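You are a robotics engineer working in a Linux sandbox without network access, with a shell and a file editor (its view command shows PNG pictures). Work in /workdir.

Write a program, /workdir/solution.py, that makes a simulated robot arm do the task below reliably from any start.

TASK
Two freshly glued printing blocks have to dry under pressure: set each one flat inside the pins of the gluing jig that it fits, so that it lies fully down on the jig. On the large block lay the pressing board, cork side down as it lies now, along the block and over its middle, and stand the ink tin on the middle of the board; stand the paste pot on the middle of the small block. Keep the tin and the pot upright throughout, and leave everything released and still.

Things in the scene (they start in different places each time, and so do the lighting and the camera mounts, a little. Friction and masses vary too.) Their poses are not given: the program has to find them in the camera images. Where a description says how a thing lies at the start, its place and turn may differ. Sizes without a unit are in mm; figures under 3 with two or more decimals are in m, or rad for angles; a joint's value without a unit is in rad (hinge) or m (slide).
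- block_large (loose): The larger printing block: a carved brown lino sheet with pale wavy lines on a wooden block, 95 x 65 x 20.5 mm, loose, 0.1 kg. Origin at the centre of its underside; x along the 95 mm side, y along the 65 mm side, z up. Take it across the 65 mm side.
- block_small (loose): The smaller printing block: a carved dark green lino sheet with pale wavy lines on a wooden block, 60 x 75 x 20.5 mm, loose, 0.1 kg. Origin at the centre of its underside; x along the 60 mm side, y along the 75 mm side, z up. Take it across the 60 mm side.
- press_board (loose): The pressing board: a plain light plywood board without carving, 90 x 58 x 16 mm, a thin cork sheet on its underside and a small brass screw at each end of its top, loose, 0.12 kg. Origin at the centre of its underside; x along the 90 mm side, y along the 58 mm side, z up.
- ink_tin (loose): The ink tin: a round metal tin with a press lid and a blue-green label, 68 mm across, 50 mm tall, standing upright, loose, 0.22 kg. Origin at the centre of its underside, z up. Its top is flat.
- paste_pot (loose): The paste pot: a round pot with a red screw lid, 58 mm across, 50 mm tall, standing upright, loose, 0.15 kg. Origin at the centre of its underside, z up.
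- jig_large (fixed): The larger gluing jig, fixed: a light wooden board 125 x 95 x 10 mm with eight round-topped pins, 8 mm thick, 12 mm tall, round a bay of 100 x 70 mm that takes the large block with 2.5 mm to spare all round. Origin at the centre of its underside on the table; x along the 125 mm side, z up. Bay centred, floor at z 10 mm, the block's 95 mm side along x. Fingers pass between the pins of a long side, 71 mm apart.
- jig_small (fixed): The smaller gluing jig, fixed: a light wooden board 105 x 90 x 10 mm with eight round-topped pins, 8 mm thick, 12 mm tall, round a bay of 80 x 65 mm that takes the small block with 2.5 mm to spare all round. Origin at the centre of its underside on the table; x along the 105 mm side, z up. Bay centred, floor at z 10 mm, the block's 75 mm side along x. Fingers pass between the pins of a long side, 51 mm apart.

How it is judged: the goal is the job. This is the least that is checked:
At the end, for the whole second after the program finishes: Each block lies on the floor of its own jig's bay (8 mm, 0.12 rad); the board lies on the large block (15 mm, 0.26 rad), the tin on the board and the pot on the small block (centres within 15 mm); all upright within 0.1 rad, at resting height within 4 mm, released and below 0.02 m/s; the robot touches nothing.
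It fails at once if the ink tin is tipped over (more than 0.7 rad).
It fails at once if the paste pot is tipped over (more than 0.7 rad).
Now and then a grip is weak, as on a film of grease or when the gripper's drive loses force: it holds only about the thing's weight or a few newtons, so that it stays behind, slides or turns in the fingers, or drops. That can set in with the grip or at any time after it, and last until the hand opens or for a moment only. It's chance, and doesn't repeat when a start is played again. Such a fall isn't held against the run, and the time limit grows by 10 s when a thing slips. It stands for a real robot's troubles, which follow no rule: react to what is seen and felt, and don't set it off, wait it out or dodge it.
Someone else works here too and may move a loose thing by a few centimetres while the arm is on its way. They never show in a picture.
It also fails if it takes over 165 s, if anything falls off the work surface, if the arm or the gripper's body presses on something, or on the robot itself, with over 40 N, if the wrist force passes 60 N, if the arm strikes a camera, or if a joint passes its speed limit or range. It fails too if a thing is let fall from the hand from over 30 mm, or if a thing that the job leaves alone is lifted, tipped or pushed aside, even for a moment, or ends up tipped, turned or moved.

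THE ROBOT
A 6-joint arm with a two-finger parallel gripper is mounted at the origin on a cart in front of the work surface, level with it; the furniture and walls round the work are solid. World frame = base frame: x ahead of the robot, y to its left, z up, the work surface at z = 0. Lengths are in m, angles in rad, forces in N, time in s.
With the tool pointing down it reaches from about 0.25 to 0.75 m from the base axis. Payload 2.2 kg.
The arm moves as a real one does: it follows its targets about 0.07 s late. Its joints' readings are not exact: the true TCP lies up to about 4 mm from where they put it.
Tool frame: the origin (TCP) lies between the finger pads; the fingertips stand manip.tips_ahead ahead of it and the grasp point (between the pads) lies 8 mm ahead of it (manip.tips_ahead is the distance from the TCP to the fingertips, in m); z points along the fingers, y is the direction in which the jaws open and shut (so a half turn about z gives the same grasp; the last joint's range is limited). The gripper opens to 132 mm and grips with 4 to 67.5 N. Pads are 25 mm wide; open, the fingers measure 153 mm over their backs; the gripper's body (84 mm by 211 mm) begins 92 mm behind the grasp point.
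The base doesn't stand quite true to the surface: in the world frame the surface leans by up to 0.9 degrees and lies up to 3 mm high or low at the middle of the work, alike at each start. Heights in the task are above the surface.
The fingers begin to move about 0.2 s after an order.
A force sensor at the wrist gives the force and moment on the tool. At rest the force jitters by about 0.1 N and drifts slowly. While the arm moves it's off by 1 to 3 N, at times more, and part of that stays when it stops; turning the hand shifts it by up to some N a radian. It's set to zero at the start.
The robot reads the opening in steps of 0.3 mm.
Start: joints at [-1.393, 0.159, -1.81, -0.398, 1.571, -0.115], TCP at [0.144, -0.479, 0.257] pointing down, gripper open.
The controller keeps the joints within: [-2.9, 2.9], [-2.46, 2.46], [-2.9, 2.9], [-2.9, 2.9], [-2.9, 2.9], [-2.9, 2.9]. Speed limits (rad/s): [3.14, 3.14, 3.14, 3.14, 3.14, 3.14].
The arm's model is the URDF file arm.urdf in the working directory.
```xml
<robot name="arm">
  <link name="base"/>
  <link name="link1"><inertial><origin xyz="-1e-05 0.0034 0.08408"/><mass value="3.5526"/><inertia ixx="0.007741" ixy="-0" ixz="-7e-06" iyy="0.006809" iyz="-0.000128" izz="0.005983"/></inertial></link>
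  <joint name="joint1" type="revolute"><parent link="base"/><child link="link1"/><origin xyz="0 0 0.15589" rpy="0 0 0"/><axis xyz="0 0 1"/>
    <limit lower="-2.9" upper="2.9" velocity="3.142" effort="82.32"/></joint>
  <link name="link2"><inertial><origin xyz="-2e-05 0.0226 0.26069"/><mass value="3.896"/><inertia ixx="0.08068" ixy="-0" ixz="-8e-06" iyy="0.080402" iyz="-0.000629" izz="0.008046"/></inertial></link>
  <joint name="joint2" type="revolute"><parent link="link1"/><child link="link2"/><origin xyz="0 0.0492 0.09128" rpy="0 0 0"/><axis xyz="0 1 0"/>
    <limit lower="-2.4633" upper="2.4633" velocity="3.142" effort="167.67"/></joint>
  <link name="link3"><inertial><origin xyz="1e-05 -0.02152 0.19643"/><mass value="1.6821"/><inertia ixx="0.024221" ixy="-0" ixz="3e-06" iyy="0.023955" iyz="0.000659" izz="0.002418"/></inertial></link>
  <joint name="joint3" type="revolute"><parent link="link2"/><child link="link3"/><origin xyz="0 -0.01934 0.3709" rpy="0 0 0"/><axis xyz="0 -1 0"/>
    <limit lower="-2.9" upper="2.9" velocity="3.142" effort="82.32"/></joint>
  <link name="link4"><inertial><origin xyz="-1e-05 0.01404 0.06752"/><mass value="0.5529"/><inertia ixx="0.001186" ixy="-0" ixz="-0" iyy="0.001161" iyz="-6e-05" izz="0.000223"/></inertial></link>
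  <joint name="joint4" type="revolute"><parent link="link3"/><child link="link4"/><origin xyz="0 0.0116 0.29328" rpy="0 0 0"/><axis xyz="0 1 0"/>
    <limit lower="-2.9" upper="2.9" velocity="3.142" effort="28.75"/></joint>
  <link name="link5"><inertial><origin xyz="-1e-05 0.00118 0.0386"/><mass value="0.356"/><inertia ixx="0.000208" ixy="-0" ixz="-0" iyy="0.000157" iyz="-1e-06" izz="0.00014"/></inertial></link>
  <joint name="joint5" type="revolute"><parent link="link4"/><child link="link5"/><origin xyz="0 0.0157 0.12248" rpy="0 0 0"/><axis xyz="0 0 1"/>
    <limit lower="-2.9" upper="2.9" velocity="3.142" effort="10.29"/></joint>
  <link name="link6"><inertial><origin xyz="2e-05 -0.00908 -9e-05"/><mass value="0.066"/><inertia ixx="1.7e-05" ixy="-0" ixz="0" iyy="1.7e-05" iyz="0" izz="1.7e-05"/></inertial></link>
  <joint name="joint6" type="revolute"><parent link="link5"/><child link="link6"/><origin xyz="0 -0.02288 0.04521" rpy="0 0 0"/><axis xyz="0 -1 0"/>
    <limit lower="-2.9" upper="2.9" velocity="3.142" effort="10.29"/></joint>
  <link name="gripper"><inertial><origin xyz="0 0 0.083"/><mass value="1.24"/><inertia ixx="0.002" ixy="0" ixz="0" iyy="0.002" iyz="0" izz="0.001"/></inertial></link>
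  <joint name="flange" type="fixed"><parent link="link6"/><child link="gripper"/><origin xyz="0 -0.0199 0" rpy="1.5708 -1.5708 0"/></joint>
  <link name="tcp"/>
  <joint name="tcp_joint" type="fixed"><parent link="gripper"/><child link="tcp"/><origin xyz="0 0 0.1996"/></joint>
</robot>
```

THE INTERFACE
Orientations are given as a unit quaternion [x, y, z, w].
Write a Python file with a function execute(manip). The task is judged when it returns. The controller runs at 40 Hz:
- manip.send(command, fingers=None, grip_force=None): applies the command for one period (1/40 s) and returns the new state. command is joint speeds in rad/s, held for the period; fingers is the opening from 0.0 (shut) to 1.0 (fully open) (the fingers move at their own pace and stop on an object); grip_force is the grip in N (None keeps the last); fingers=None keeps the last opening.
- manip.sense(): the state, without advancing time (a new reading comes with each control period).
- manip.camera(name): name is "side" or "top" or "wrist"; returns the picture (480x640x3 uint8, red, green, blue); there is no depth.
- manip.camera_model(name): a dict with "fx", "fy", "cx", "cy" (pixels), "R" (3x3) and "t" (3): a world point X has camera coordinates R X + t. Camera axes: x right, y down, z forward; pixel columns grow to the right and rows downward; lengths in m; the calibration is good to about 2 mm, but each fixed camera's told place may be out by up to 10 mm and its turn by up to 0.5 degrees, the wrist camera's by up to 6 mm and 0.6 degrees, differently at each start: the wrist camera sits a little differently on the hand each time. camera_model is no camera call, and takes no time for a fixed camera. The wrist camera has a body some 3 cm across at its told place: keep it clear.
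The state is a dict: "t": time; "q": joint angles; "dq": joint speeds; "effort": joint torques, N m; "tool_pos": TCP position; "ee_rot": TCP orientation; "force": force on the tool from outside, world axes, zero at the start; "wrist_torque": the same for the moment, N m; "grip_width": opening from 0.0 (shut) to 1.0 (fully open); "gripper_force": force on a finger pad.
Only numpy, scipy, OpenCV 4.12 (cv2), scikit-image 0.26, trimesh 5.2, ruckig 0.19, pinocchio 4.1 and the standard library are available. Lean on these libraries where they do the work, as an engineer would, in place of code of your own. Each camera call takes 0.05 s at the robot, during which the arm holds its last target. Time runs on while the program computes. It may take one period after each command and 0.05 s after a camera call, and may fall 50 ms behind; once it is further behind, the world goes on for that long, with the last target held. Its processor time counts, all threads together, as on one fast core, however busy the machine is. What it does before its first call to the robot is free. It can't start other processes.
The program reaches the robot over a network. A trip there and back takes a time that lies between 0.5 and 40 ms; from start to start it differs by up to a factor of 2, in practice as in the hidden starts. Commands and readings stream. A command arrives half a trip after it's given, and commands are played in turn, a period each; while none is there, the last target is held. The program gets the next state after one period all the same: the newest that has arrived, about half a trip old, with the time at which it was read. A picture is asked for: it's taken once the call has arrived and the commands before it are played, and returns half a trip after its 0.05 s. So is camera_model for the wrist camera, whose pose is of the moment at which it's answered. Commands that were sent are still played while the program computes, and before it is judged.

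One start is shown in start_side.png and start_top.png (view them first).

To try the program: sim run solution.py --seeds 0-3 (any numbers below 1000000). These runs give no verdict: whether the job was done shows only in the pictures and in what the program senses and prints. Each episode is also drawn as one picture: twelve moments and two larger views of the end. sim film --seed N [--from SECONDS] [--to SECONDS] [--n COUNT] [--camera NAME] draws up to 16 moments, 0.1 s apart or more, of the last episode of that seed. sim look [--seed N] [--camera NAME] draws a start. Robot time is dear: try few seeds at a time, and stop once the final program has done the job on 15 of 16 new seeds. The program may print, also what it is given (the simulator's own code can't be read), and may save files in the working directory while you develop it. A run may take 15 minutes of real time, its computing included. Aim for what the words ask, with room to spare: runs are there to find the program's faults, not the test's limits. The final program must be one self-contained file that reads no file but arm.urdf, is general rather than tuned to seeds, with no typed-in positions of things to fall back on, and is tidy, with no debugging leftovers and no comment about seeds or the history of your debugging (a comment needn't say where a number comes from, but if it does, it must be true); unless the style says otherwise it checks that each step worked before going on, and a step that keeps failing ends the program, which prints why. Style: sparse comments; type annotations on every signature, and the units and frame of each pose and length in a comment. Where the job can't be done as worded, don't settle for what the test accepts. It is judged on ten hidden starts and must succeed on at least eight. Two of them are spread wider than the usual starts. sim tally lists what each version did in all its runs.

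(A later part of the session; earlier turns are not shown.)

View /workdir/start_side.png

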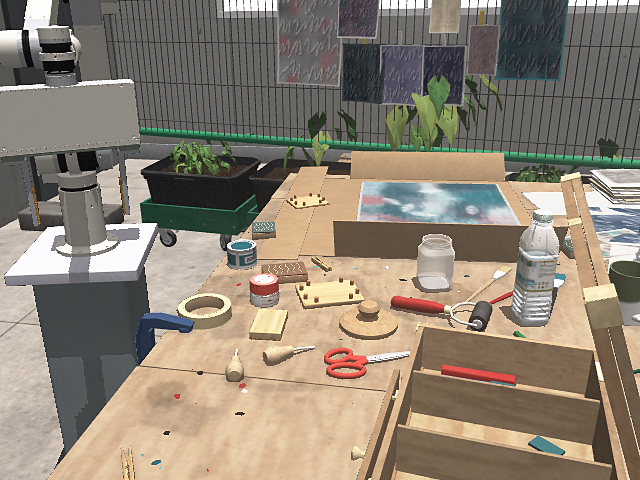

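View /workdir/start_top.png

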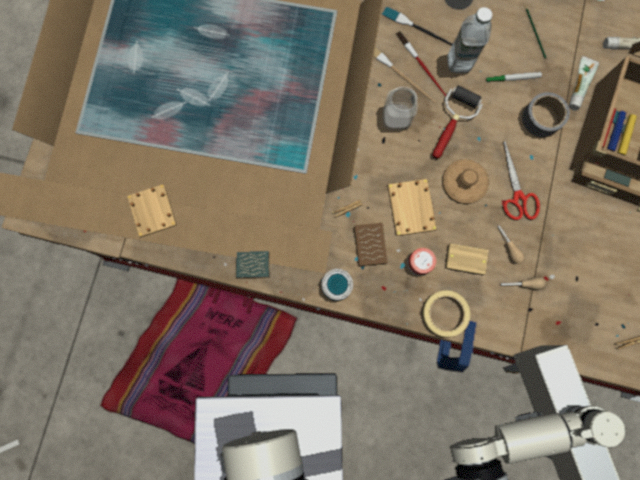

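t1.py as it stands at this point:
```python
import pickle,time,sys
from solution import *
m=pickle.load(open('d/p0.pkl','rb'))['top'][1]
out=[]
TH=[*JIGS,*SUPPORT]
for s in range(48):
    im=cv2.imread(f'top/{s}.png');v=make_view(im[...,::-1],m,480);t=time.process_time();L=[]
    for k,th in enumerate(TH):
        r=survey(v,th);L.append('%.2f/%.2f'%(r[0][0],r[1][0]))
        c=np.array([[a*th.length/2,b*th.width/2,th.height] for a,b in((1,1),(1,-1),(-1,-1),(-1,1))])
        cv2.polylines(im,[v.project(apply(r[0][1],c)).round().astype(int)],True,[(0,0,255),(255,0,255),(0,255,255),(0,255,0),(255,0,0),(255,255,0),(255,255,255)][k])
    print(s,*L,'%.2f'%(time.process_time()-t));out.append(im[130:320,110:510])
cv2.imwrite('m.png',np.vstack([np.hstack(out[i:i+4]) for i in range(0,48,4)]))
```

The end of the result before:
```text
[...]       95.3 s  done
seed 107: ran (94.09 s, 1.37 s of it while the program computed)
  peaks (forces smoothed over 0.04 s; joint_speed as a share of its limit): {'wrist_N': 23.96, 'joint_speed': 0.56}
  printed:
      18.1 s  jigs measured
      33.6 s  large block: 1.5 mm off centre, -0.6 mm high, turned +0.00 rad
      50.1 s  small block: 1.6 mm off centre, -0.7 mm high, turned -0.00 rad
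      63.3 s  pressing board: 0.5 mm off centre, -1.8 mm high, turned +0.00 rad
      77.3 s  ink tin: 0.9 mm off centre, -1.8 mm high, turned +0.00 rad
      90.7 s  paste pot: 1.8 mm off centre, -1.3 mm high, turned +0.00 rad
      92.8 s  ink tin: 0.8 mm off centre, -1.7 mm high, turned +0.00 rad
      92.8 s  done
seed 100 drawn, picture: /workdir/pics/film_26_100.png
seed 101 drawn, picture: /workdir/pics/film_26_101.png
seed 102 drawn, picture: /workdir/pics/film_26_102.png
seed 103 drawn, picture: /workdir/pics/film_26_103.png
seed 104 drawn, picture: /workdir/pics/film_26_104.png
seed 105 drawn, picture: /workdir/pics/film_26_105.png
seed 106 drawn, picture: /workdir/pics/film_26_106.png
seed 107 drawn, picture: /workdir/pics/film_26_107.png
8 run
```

```bash
cd /workdir; sim run solution.py --seeds 108-115; python -c "
import cv2,numpy as np,glob
for k,R in enumerate((range(100,108),range(108,116))):
    I=[cv2.imread(sorted(glob.glob(f'pics/film_*_{s}.png'))[-1])[675:] for s in R]
    I=[np.hstack([i[40:340,130:430],cv2.resize(i[100:400,680:1160],None,fx=1,fy=1)]) for i in I]
    for i,s in zip(I,R):cv2.putText(i,str(s),(5,20),0,.7,(0,255,255),2)
    cv2.imwrite(f'e{k}.png',np.vstack([np.hstack(I[i:i+2]) for i in range(0,8,2)]))"
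```

View /workdir/e0.png

View /workdir/e1.png

```text
seed 108: ran (100.37 s, 1.86 s of it while the program computed)
  peaks (forces smoothed over 0.04 s; joint_speed as a share of its limit): {'wrist_N': 30.21, 'joint_speed': 0.6}; upsets: ['block_large was moved 27 mm at 1.9 s']
  printed:
      18.4 s  jigs measured
      25.9 s  the large block slipped
      41.1 s  large block: 1.6 mm off centre, -1.1 mm high, turned -0.00 rad
      57.5 s  small block: 1.0 mm off centre, +0.1 mm high, turned -0.00 rad
      70.4 s  pressing board: 2.1 mm off centre, -2.0 mm high, turned -0.01 rad
      84.3 s  ink tin: 0.8 mm off centre, -1.8 mm high, turned +0.00 rad
      97.2 s  paste pot: 1.4 mm off centre, -0.1 mm high, turned +0.00 rad
      99.1 s  ink tin: 1.0 mm off centre, -1.8 mm high, turned +0.00 rad
      99.1 s  done
seed 109: ran (95.49 s, 1.52 s of it while the program computed)
  peaks (forces smoothed over 0.04 s; joint_speed as a share of its limit): {'wrist_N': 23.53, 'joint_speed': 0.62}
  printed:
      18.6 s  jigs measured
      32.9 s  large block: 1.0 mm off centre, +1.2 mm high, turned -0.00 rad
      48.2 s  small block: 0.8 mm off centre, -1.8 mm high, turned -0.00 rad
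      61.4 s  pressing board: 0.9 mm off centre, +0.7 mm high, turned +0.00 rad
      77.0 s  ink tin: 0.7 mm off centre, +0.3 mm high, turned +0.00 rad
      92.3 s  paste pot: 1.3 mm off centre, -1.7 mm high, turned +0.00 rad
      94.2 s  ink tin: 1.0 mm off centre, +0.5 mm high, turned +0.00 rad
      94.2 s  done
seed 110: ran (98.17 s, 1.33 s of it while the program computed)
  peaks (forces smoothed over 0.04 s; joint_speed as a share of its limit): {'wrist_N': 23.29, 'joint_speed': 0.57}
  printed:
      18.4 s  jigs measured
      35.2 s  large block: 0.6 mm off centre, +1.9 mm high, turned +0.00 rad
      50.0 s  small block: 1.2 mm off centre, -2.0 mm high, turned -0.00 rad
      65.8 s  pressing board: 1.6 mm off centre, -0.6 mm high, turned -0.00 rad
      80.0 s  ink tin: 0.5 mm off centre, +0.2 mm high, turned +0.00 rad
      94.7 s  paste pot: 0.8 mm off centre, -2.0 mm high, turned +0.00 rad
      96.9 s  ink tin: 0.8 mm off centre, +0.3 mm high, turned +0.00 rad
      96.9 s  done
seed 111: ran (98.17 s, 1.23 s of it while the program computed)
  peaks (forces smoothed over 0.04 s; joint_speed as a share of its limit): {'wrist_N': 23.04, 'joint_speed': 0.6}
  printed:
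      18.3 s  jigs measured
      35.1 s  large block: 1.7 mm off centre, -0.4 mm high, turned -0.00 rad
      50.5 s  small block: 1.9 mm off centre, -1.0 mm high, turned -0.00 rad
      63.6 s  pressing board: 1.0 mm off centre, -1.5 mm high, turned -0.00 rad
      78.5 s  ink tin: 1.3 mm off centre, -1.8 mm high, turned +0.00 rad
      94.9 s  paste pot: 1.9 mm off centre, -0.9 mm high, turned +0.00 rad
      96.9 s  ink tin: 1.0 mm off centre, -1.8 mm high, turned +0.00 rad
      96.9 s  done
seed 112: ran (96.82 s, 1.54 s of it while the program computed)
  peaks (forces smoothed over 0.04 s; joint_speed as a share of its limit): {'wrist_N': 24.01, 'joint_speed': 0.64}
  printed:
      18.3 s  jigs measured
      34.9 s  large block: 1.6 mm off centre, -2.5 mm high, turned -0.00 rad
      51.0 s  small block: 2.0 mm off centre, -0.3 mm high, turned -0.00 rad
      64.6 s  pressing board: 1.7 mm off centre, -1.8 mm high, turned -0.00 rad
      78.6 s  ink tin: 0.9 mm off centre, -2.4 mm high, turned +0.00 rad
      93.5 s  paste pot: 1.9 mm off centre, +0.2 mm high, turned +0.00 rad
      95.5 s  ink tin: 1.3 mm off centre, -2.2 mm high, turned +0.00 rad
      95.5 s  done
seed 113: ran (92.84 s, 1.02 s of it while the program computed)
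  peaks (forces smoothed over 0.04 s; joint_speed as a share of its limit): {'wrist_N': 22.66, 'joint_speed': 0.57}
  printed:
      17.7 s  jigs measured
      34.7 s  large block: 1.4 mm off centre, -0.3 mm high, turned -0.00 rad
      48.6 s  small block: 0.9 mm off centre, -0.2 mm high, turned -0.00 rad
      61.9 s  pressing board: 1.5 mm off centre, -0.9 mm high, turned -0.00 rad
      74.7 s  ink tin: 1.5 mm off centre, -1.0 mm high, turned +0.00 rad
      89.4 s  paste pot: 1.9 mm off centre, -0.3 mm high, turned +0.00 rad
      91.5 s  ink tin: 1.3 mm off centre, -1.0 mm high, turned +0.00 rad
      91.5 s  done
seed 114: ran (107.68 s, 1.74 s of it while the program computed)
  peaks (forces smoothed over 0.04 s; joint_speed as a share of its limit): {'wrist_N': 22.93, 'joint_speed': 0.59}
  printed:
      18.3 s  jigs measured
      33.1 s  large block: 0.4 mm off centre, +0.6 mm high, turned -0.00 rad
      47.4 s  small block: 1.6 mm off centre, -1.0 mm high, turned -0.01 rad
      54.3 s  the pressing board slipped
      71.0 s  pressing board: 12.0 mm off centre, -1.9 mm high, turned -0.00 rad
      72.0 s  pressing board: 3.0 mm off centre, -3.3 mm high, turned -0.00 rad
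      89.4 s  ink tin: 0.1 mm off centre, -1.2 mm high, turned +0.00 rad
     104.3 s  paste pot: 0.7 mm off centre, -2.1 mm high, turned +0.00 rad
     106.4 s  ink tin: 0.8 mm off centre, -1.1 mm high, turned +0.00 rad
     106.4 s  done
seed 115: ran (101.04 s, 1.11 s of it while the program computed)
  peaks (forces smoothed over 0.04 s; joint_speed as a share of its limit): {'wrist_N': 28.27, 'joint_speed': 0.56}
  printed:
      17.4 s  jigs measured
      35.1 s  large block: 0.8 mm off centre, +0.5 mm high, turned +0.00 rad
      49.7 s  small block: 1.3 mm off centre, -0.5 mm high, turned -0.00 rad
      66.0 s  pressing board: 1.0 mm off centre, -3.3 mm high, turned -0.01 rad
      82.9 s  ink tin: 0.6 mm off centre, -0.8 mm high, turned +0.00 rad
      97.6 s  paste pot: 1.5 mm off centre, -1.4 mm high, turned +0.00 rad
      99.7 s  ink tin: 0.8 mm off centre, -0.9 mm high, turned +0.00 rad
      99.7 s  done
seed 108 drawn, picture: /workdir/pics/film_34_108.png
seed 109 drawn, picture: /workdir/pics/film_34_109.png
seed 110 drawn, picture: /workdir/pics/film_34_110.png
seed 111 drawn, picture: /workdir/pics/film_34_111.png
seed 112 drawn, picture: /workdir/pics/film_34_112.png
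seed 113 drawn, picture: /workdir/pics/film_34_113.png
seed 114 drawn, picture: /workdir/pics/film_34_114.png
seed 115 drawn, picture: /workdir/pics/film_34_115.png
8 run
```

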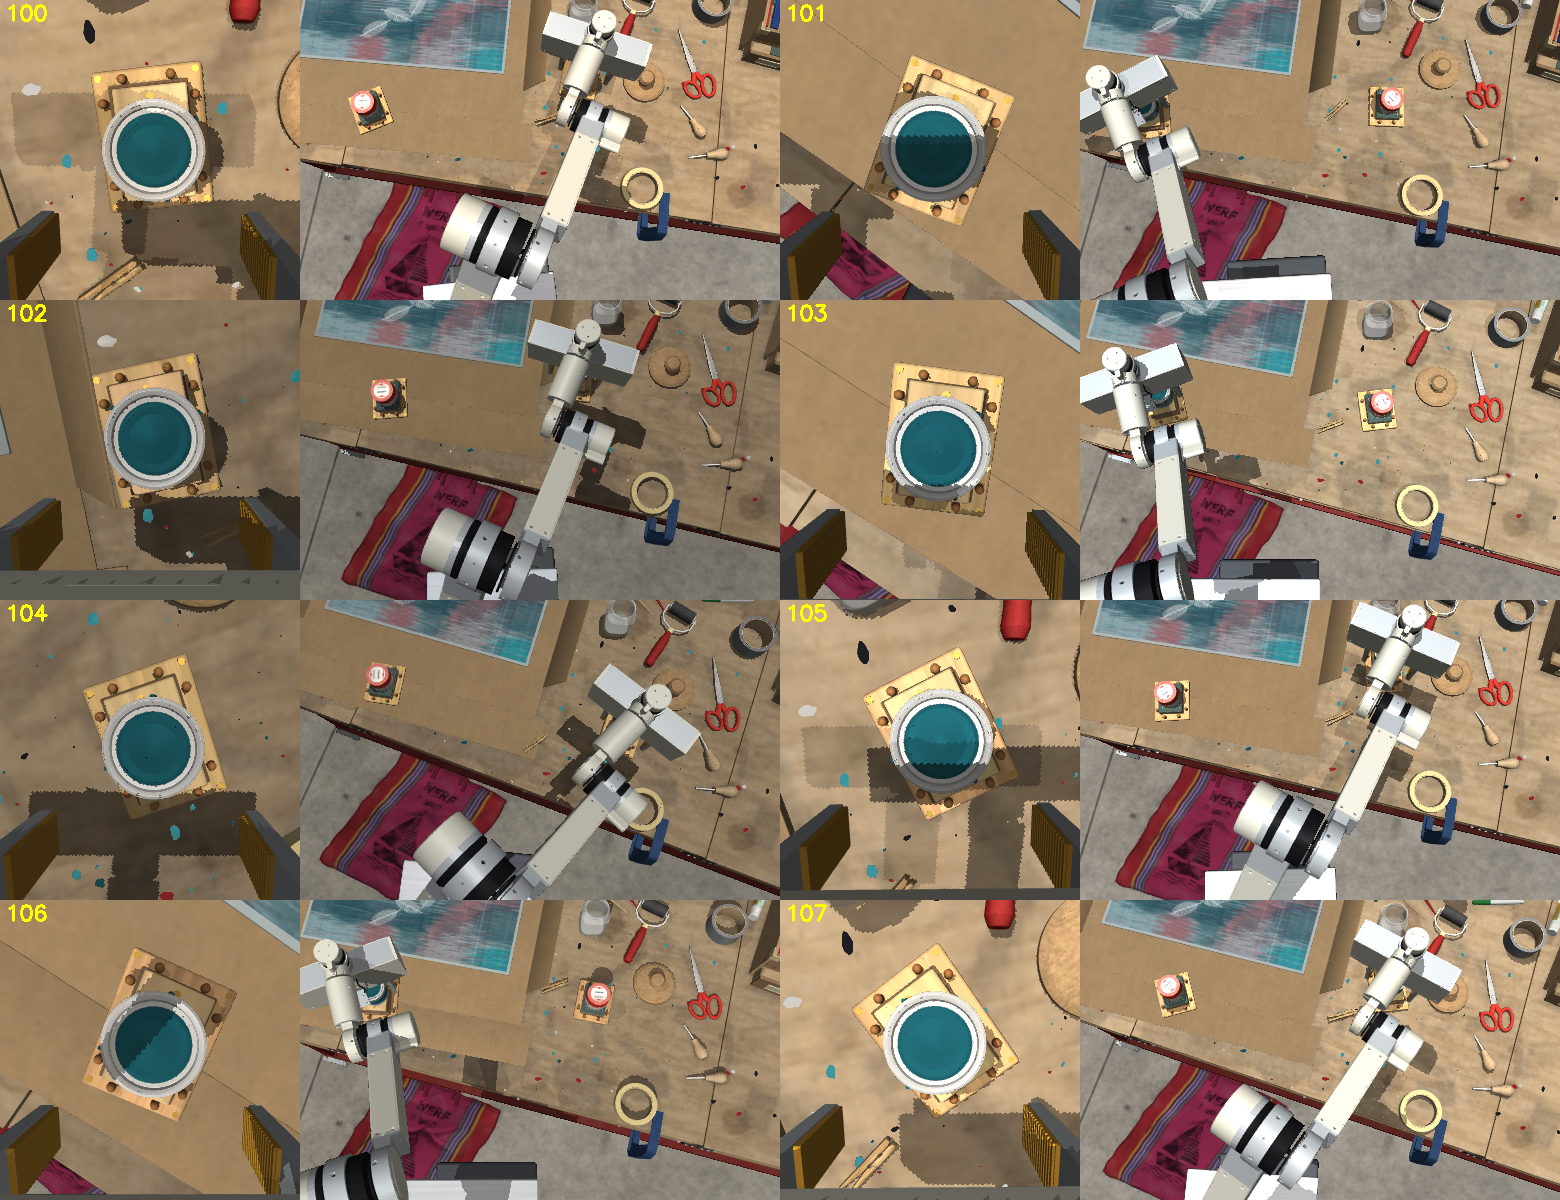

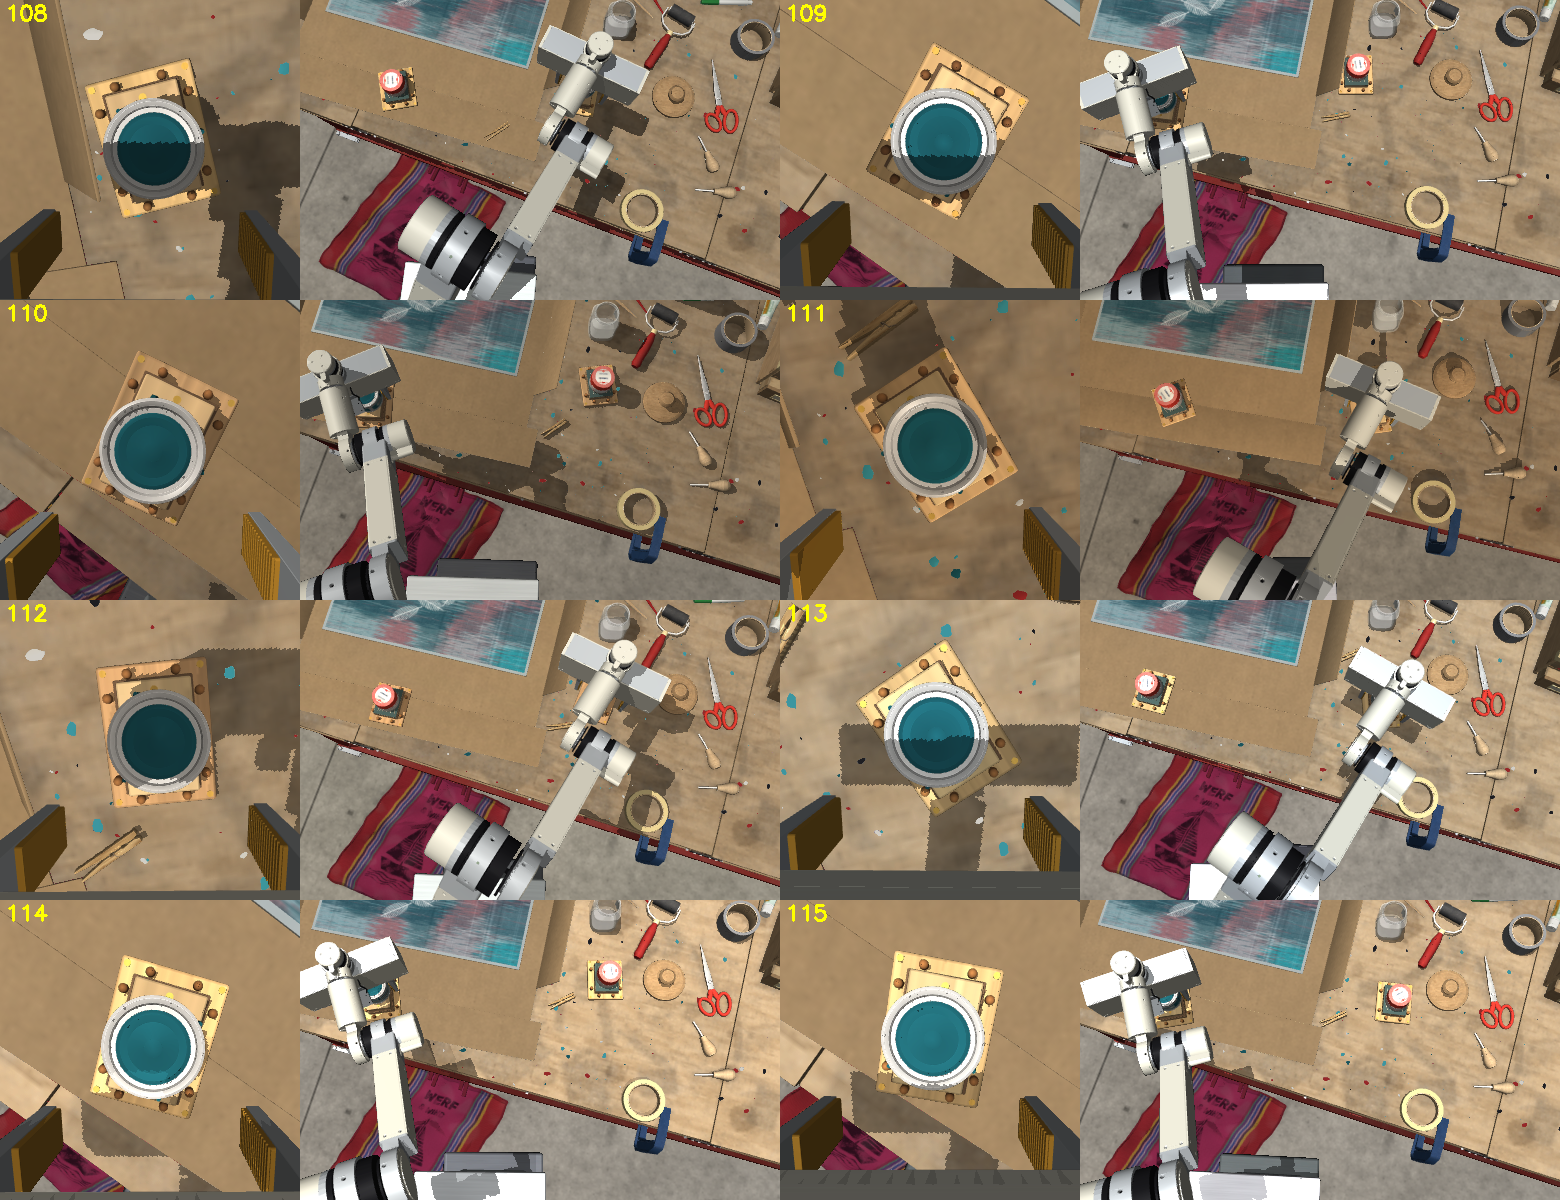

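```bash
cd /workdir; for s in $(seq 100 115); do f=$(sim look --seed $s --camera top | cut -d' ' -f2); cp $f top/$s.png; done; python -c "
import cv2,numpy as np,glob
O=[]
for s in range(100,116):
    e=cv2.resize(cv2.imread(sorted(glob.glob(f'pics/film_*_{s}.png'))[-1])[675:,600:],(640,480));a=cv2.imread(f'top/{s}.png')
    o=cv2.resize(cv2.addWeighted(a,.5,e,.5,0)[110:360,270:570],None,fx=1.5,fy=1.5,interpolation=cv2.INTER_CUBIC);cv2.putText(o,str(s),(5,20),0,.7,(0,255,255),2);O.append(o)
cv2.imwrite('m.png',np.vstack([np.hstack(O[i:i+4]) for i in range(0,16,4)]))"
f=$(sim film --seed 100 --from 26 --to 29.5 --n 12 --camera wrist); echo $f; cp $(echo $f | grep -o '/workdir[^ ]*png') m2.png; sim tally; md5sum solution.py
```

View /workdir/m.png

View /workdir/m2.png

```text
picture: /workdir/pics/part_0_100.png
version 1, p0.py: 1 runs, on seeds 0; peak wrist force 0 N, highest fall 0 mm, largest shift of a thing to be left alone 0 mm
version 2, p1.py: 1 runs, on seeds 0; peak wrist force 2 N, highest fall 0 mm, largest shift of a thing to be left alone 0 mm
version 3, p2.py: 1 runs, on seeds 0; peak wrist force 15 N, highest fall 0 mm, largest shift of a thing to be left alone 0 mm
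version 4, dev.py: 1 runs, on seeds 0; peak wrist force 26 N, highest fall 0 mm, largest shift of a thing to be left alone 0 mm
version 5, dev.py: 2 runs, on seeds 0-1; peak wrist force 28 N, highest fall 0 mm, largest shift of a thing to be left alone 0 mm
version 6, dev.py: 2 runs, on seeds 0-1; peak wrist force 24 N, highest fall 0 mm, largest shift of a thing to be left alone 0 mm
version 7, dev.py: 4 runs, on seeds 2-5; peak wrist force 26 N, highest fall 0 mm, largest shift of a thing to be left alone 0 mm
version 8, dev.py: 4 runs, on seeds 3,9,17,20; peak wrist force 24 N, highest fall 1 mm, largest shift of a thing to be left alone 0 mm
version 9, inj.py: 2 runs, on seeds 6-7; peak wrist force 23 N, highest fall 45 mm, largest shift of a thing to be left alone 0 mm
version 10, solution.py as it stands: 16 runs, on seeds 100-115; peak wrist force 30 N, highest fall 0 mm, largest shift of a thing to be left alone 0 mm
549ba4a2b94f27251fa8ca81333b6e06  solution.py
```

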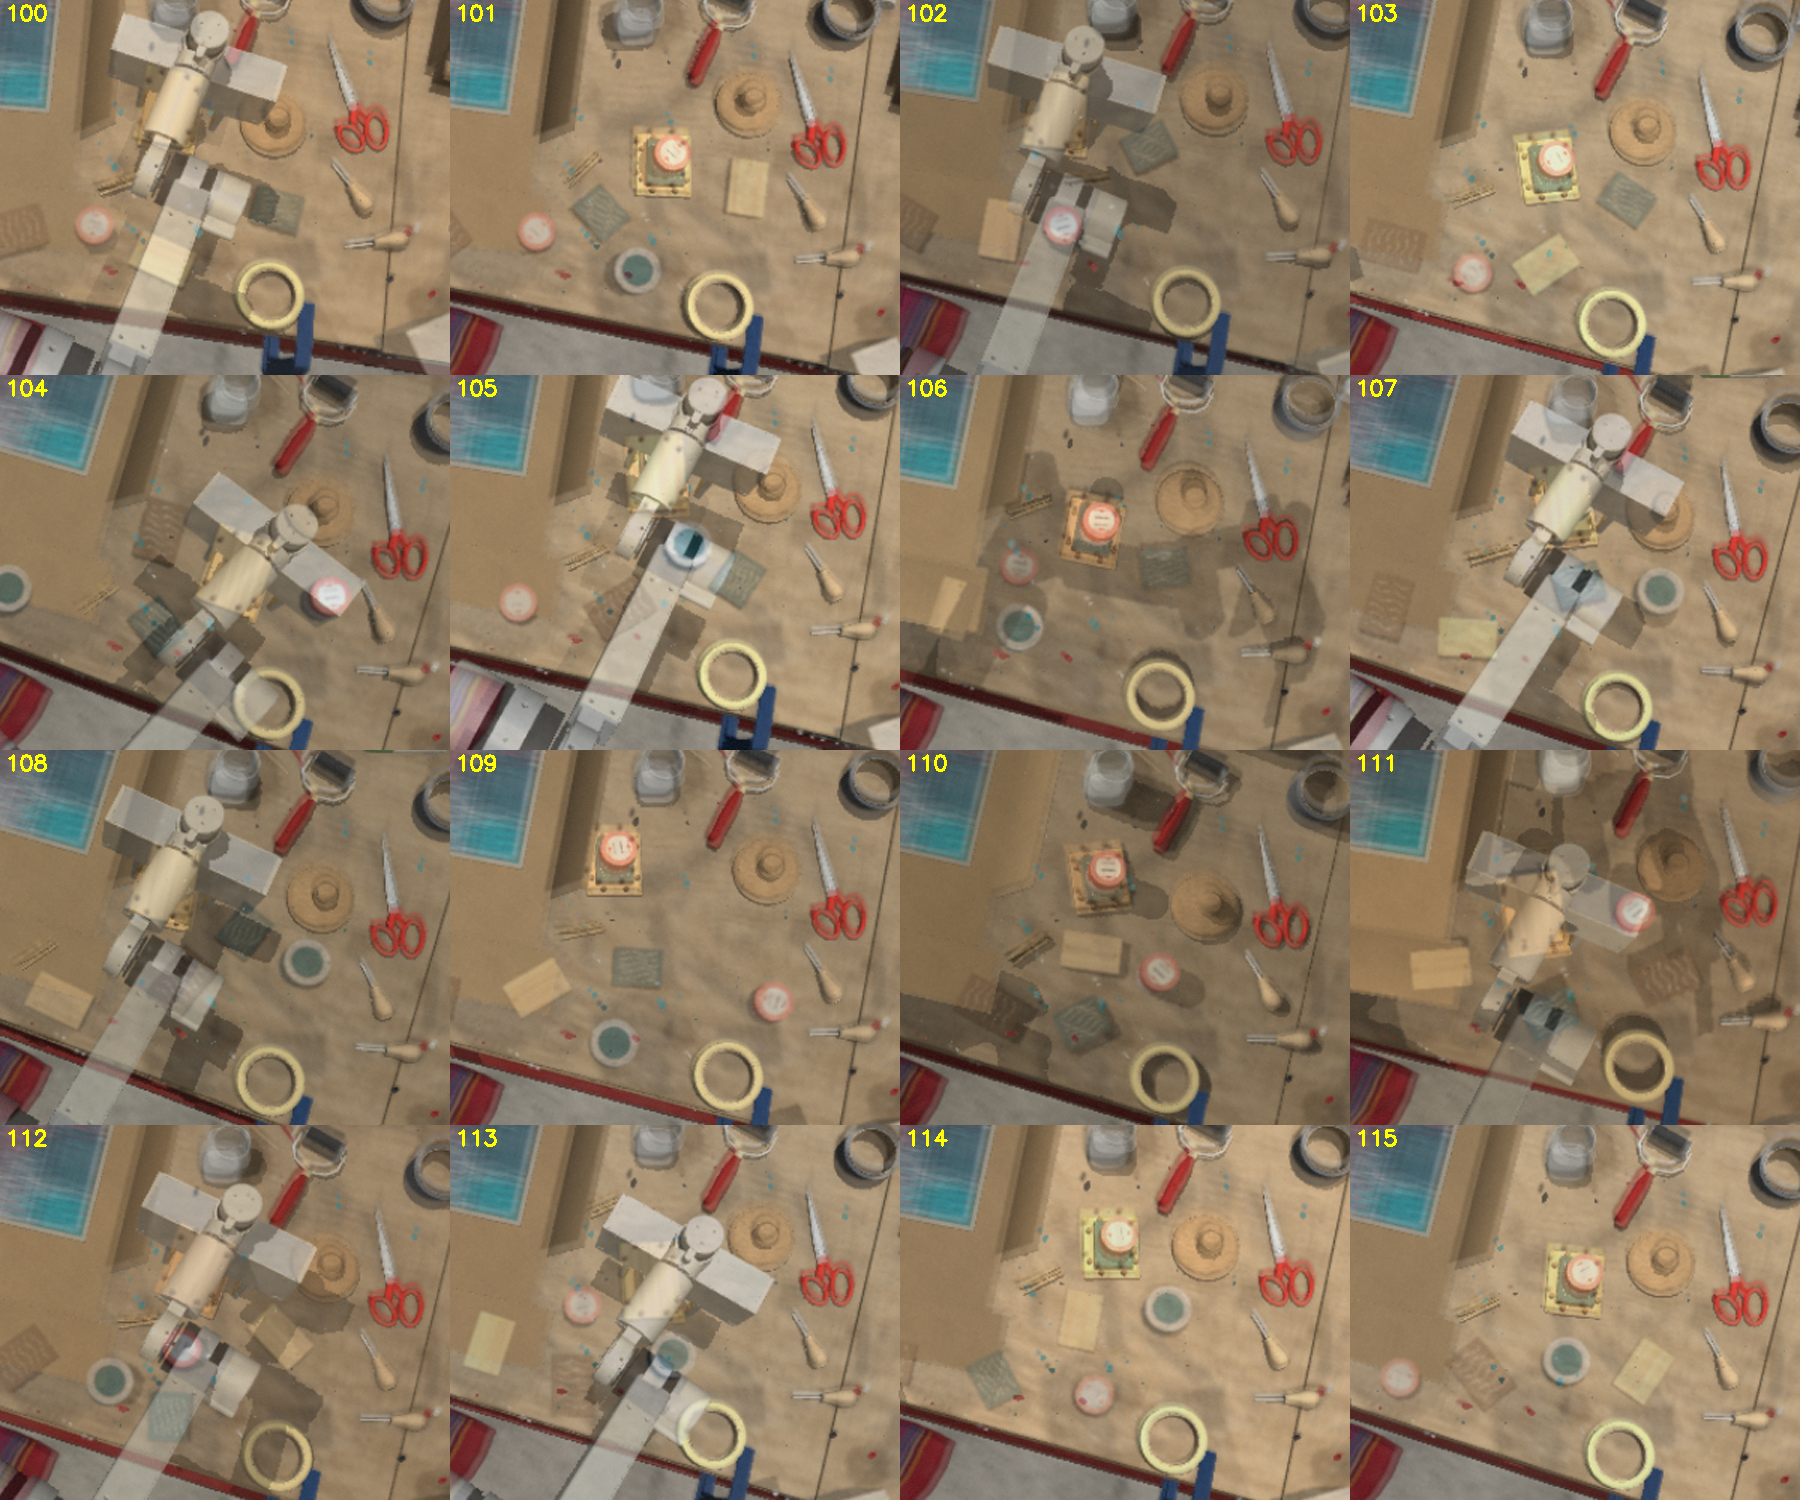

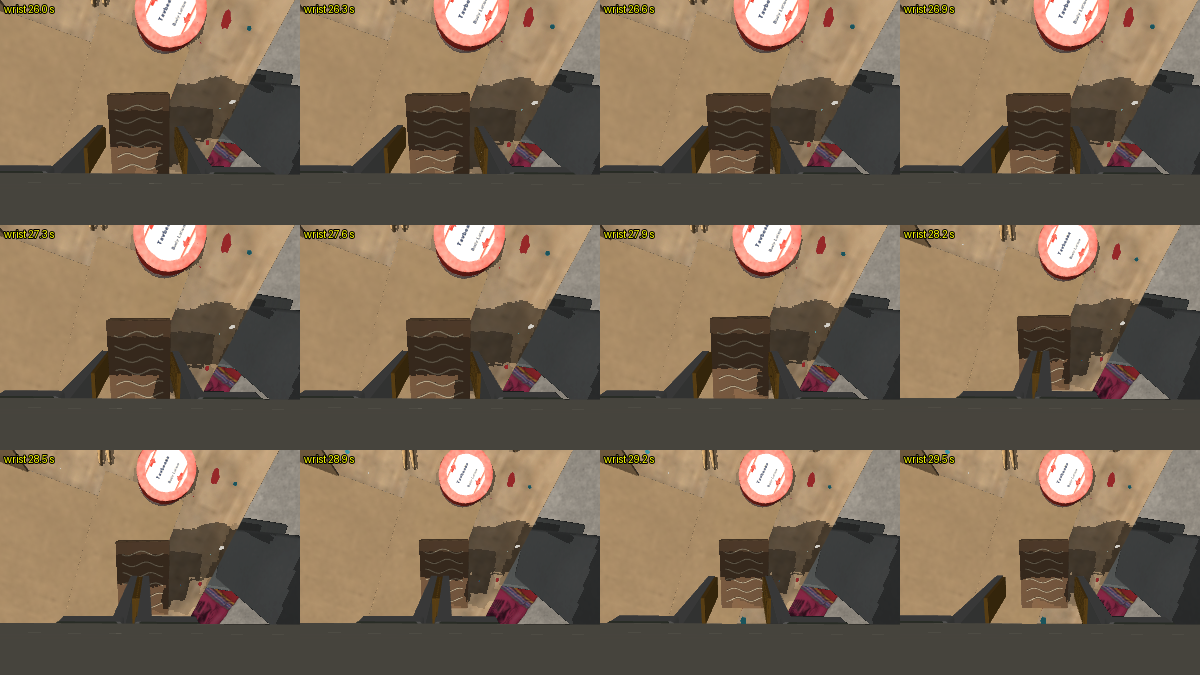

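```bash
cd /workdir; rm -rf d top wr __pycache__ a.png b.png e0.png e1.png m.png m2.png a0.py a1.py p0.py p1.py p2.py t[1-7].py show.py st.py ed.py dev.py inj.py *.txt; ls; md5sum solution.py
```

```text
arm.urdf
pics
solution.py
start_side.png
start_top.png
549ba4a2b94f27251fa8ca81333b6e06  solution.py
```

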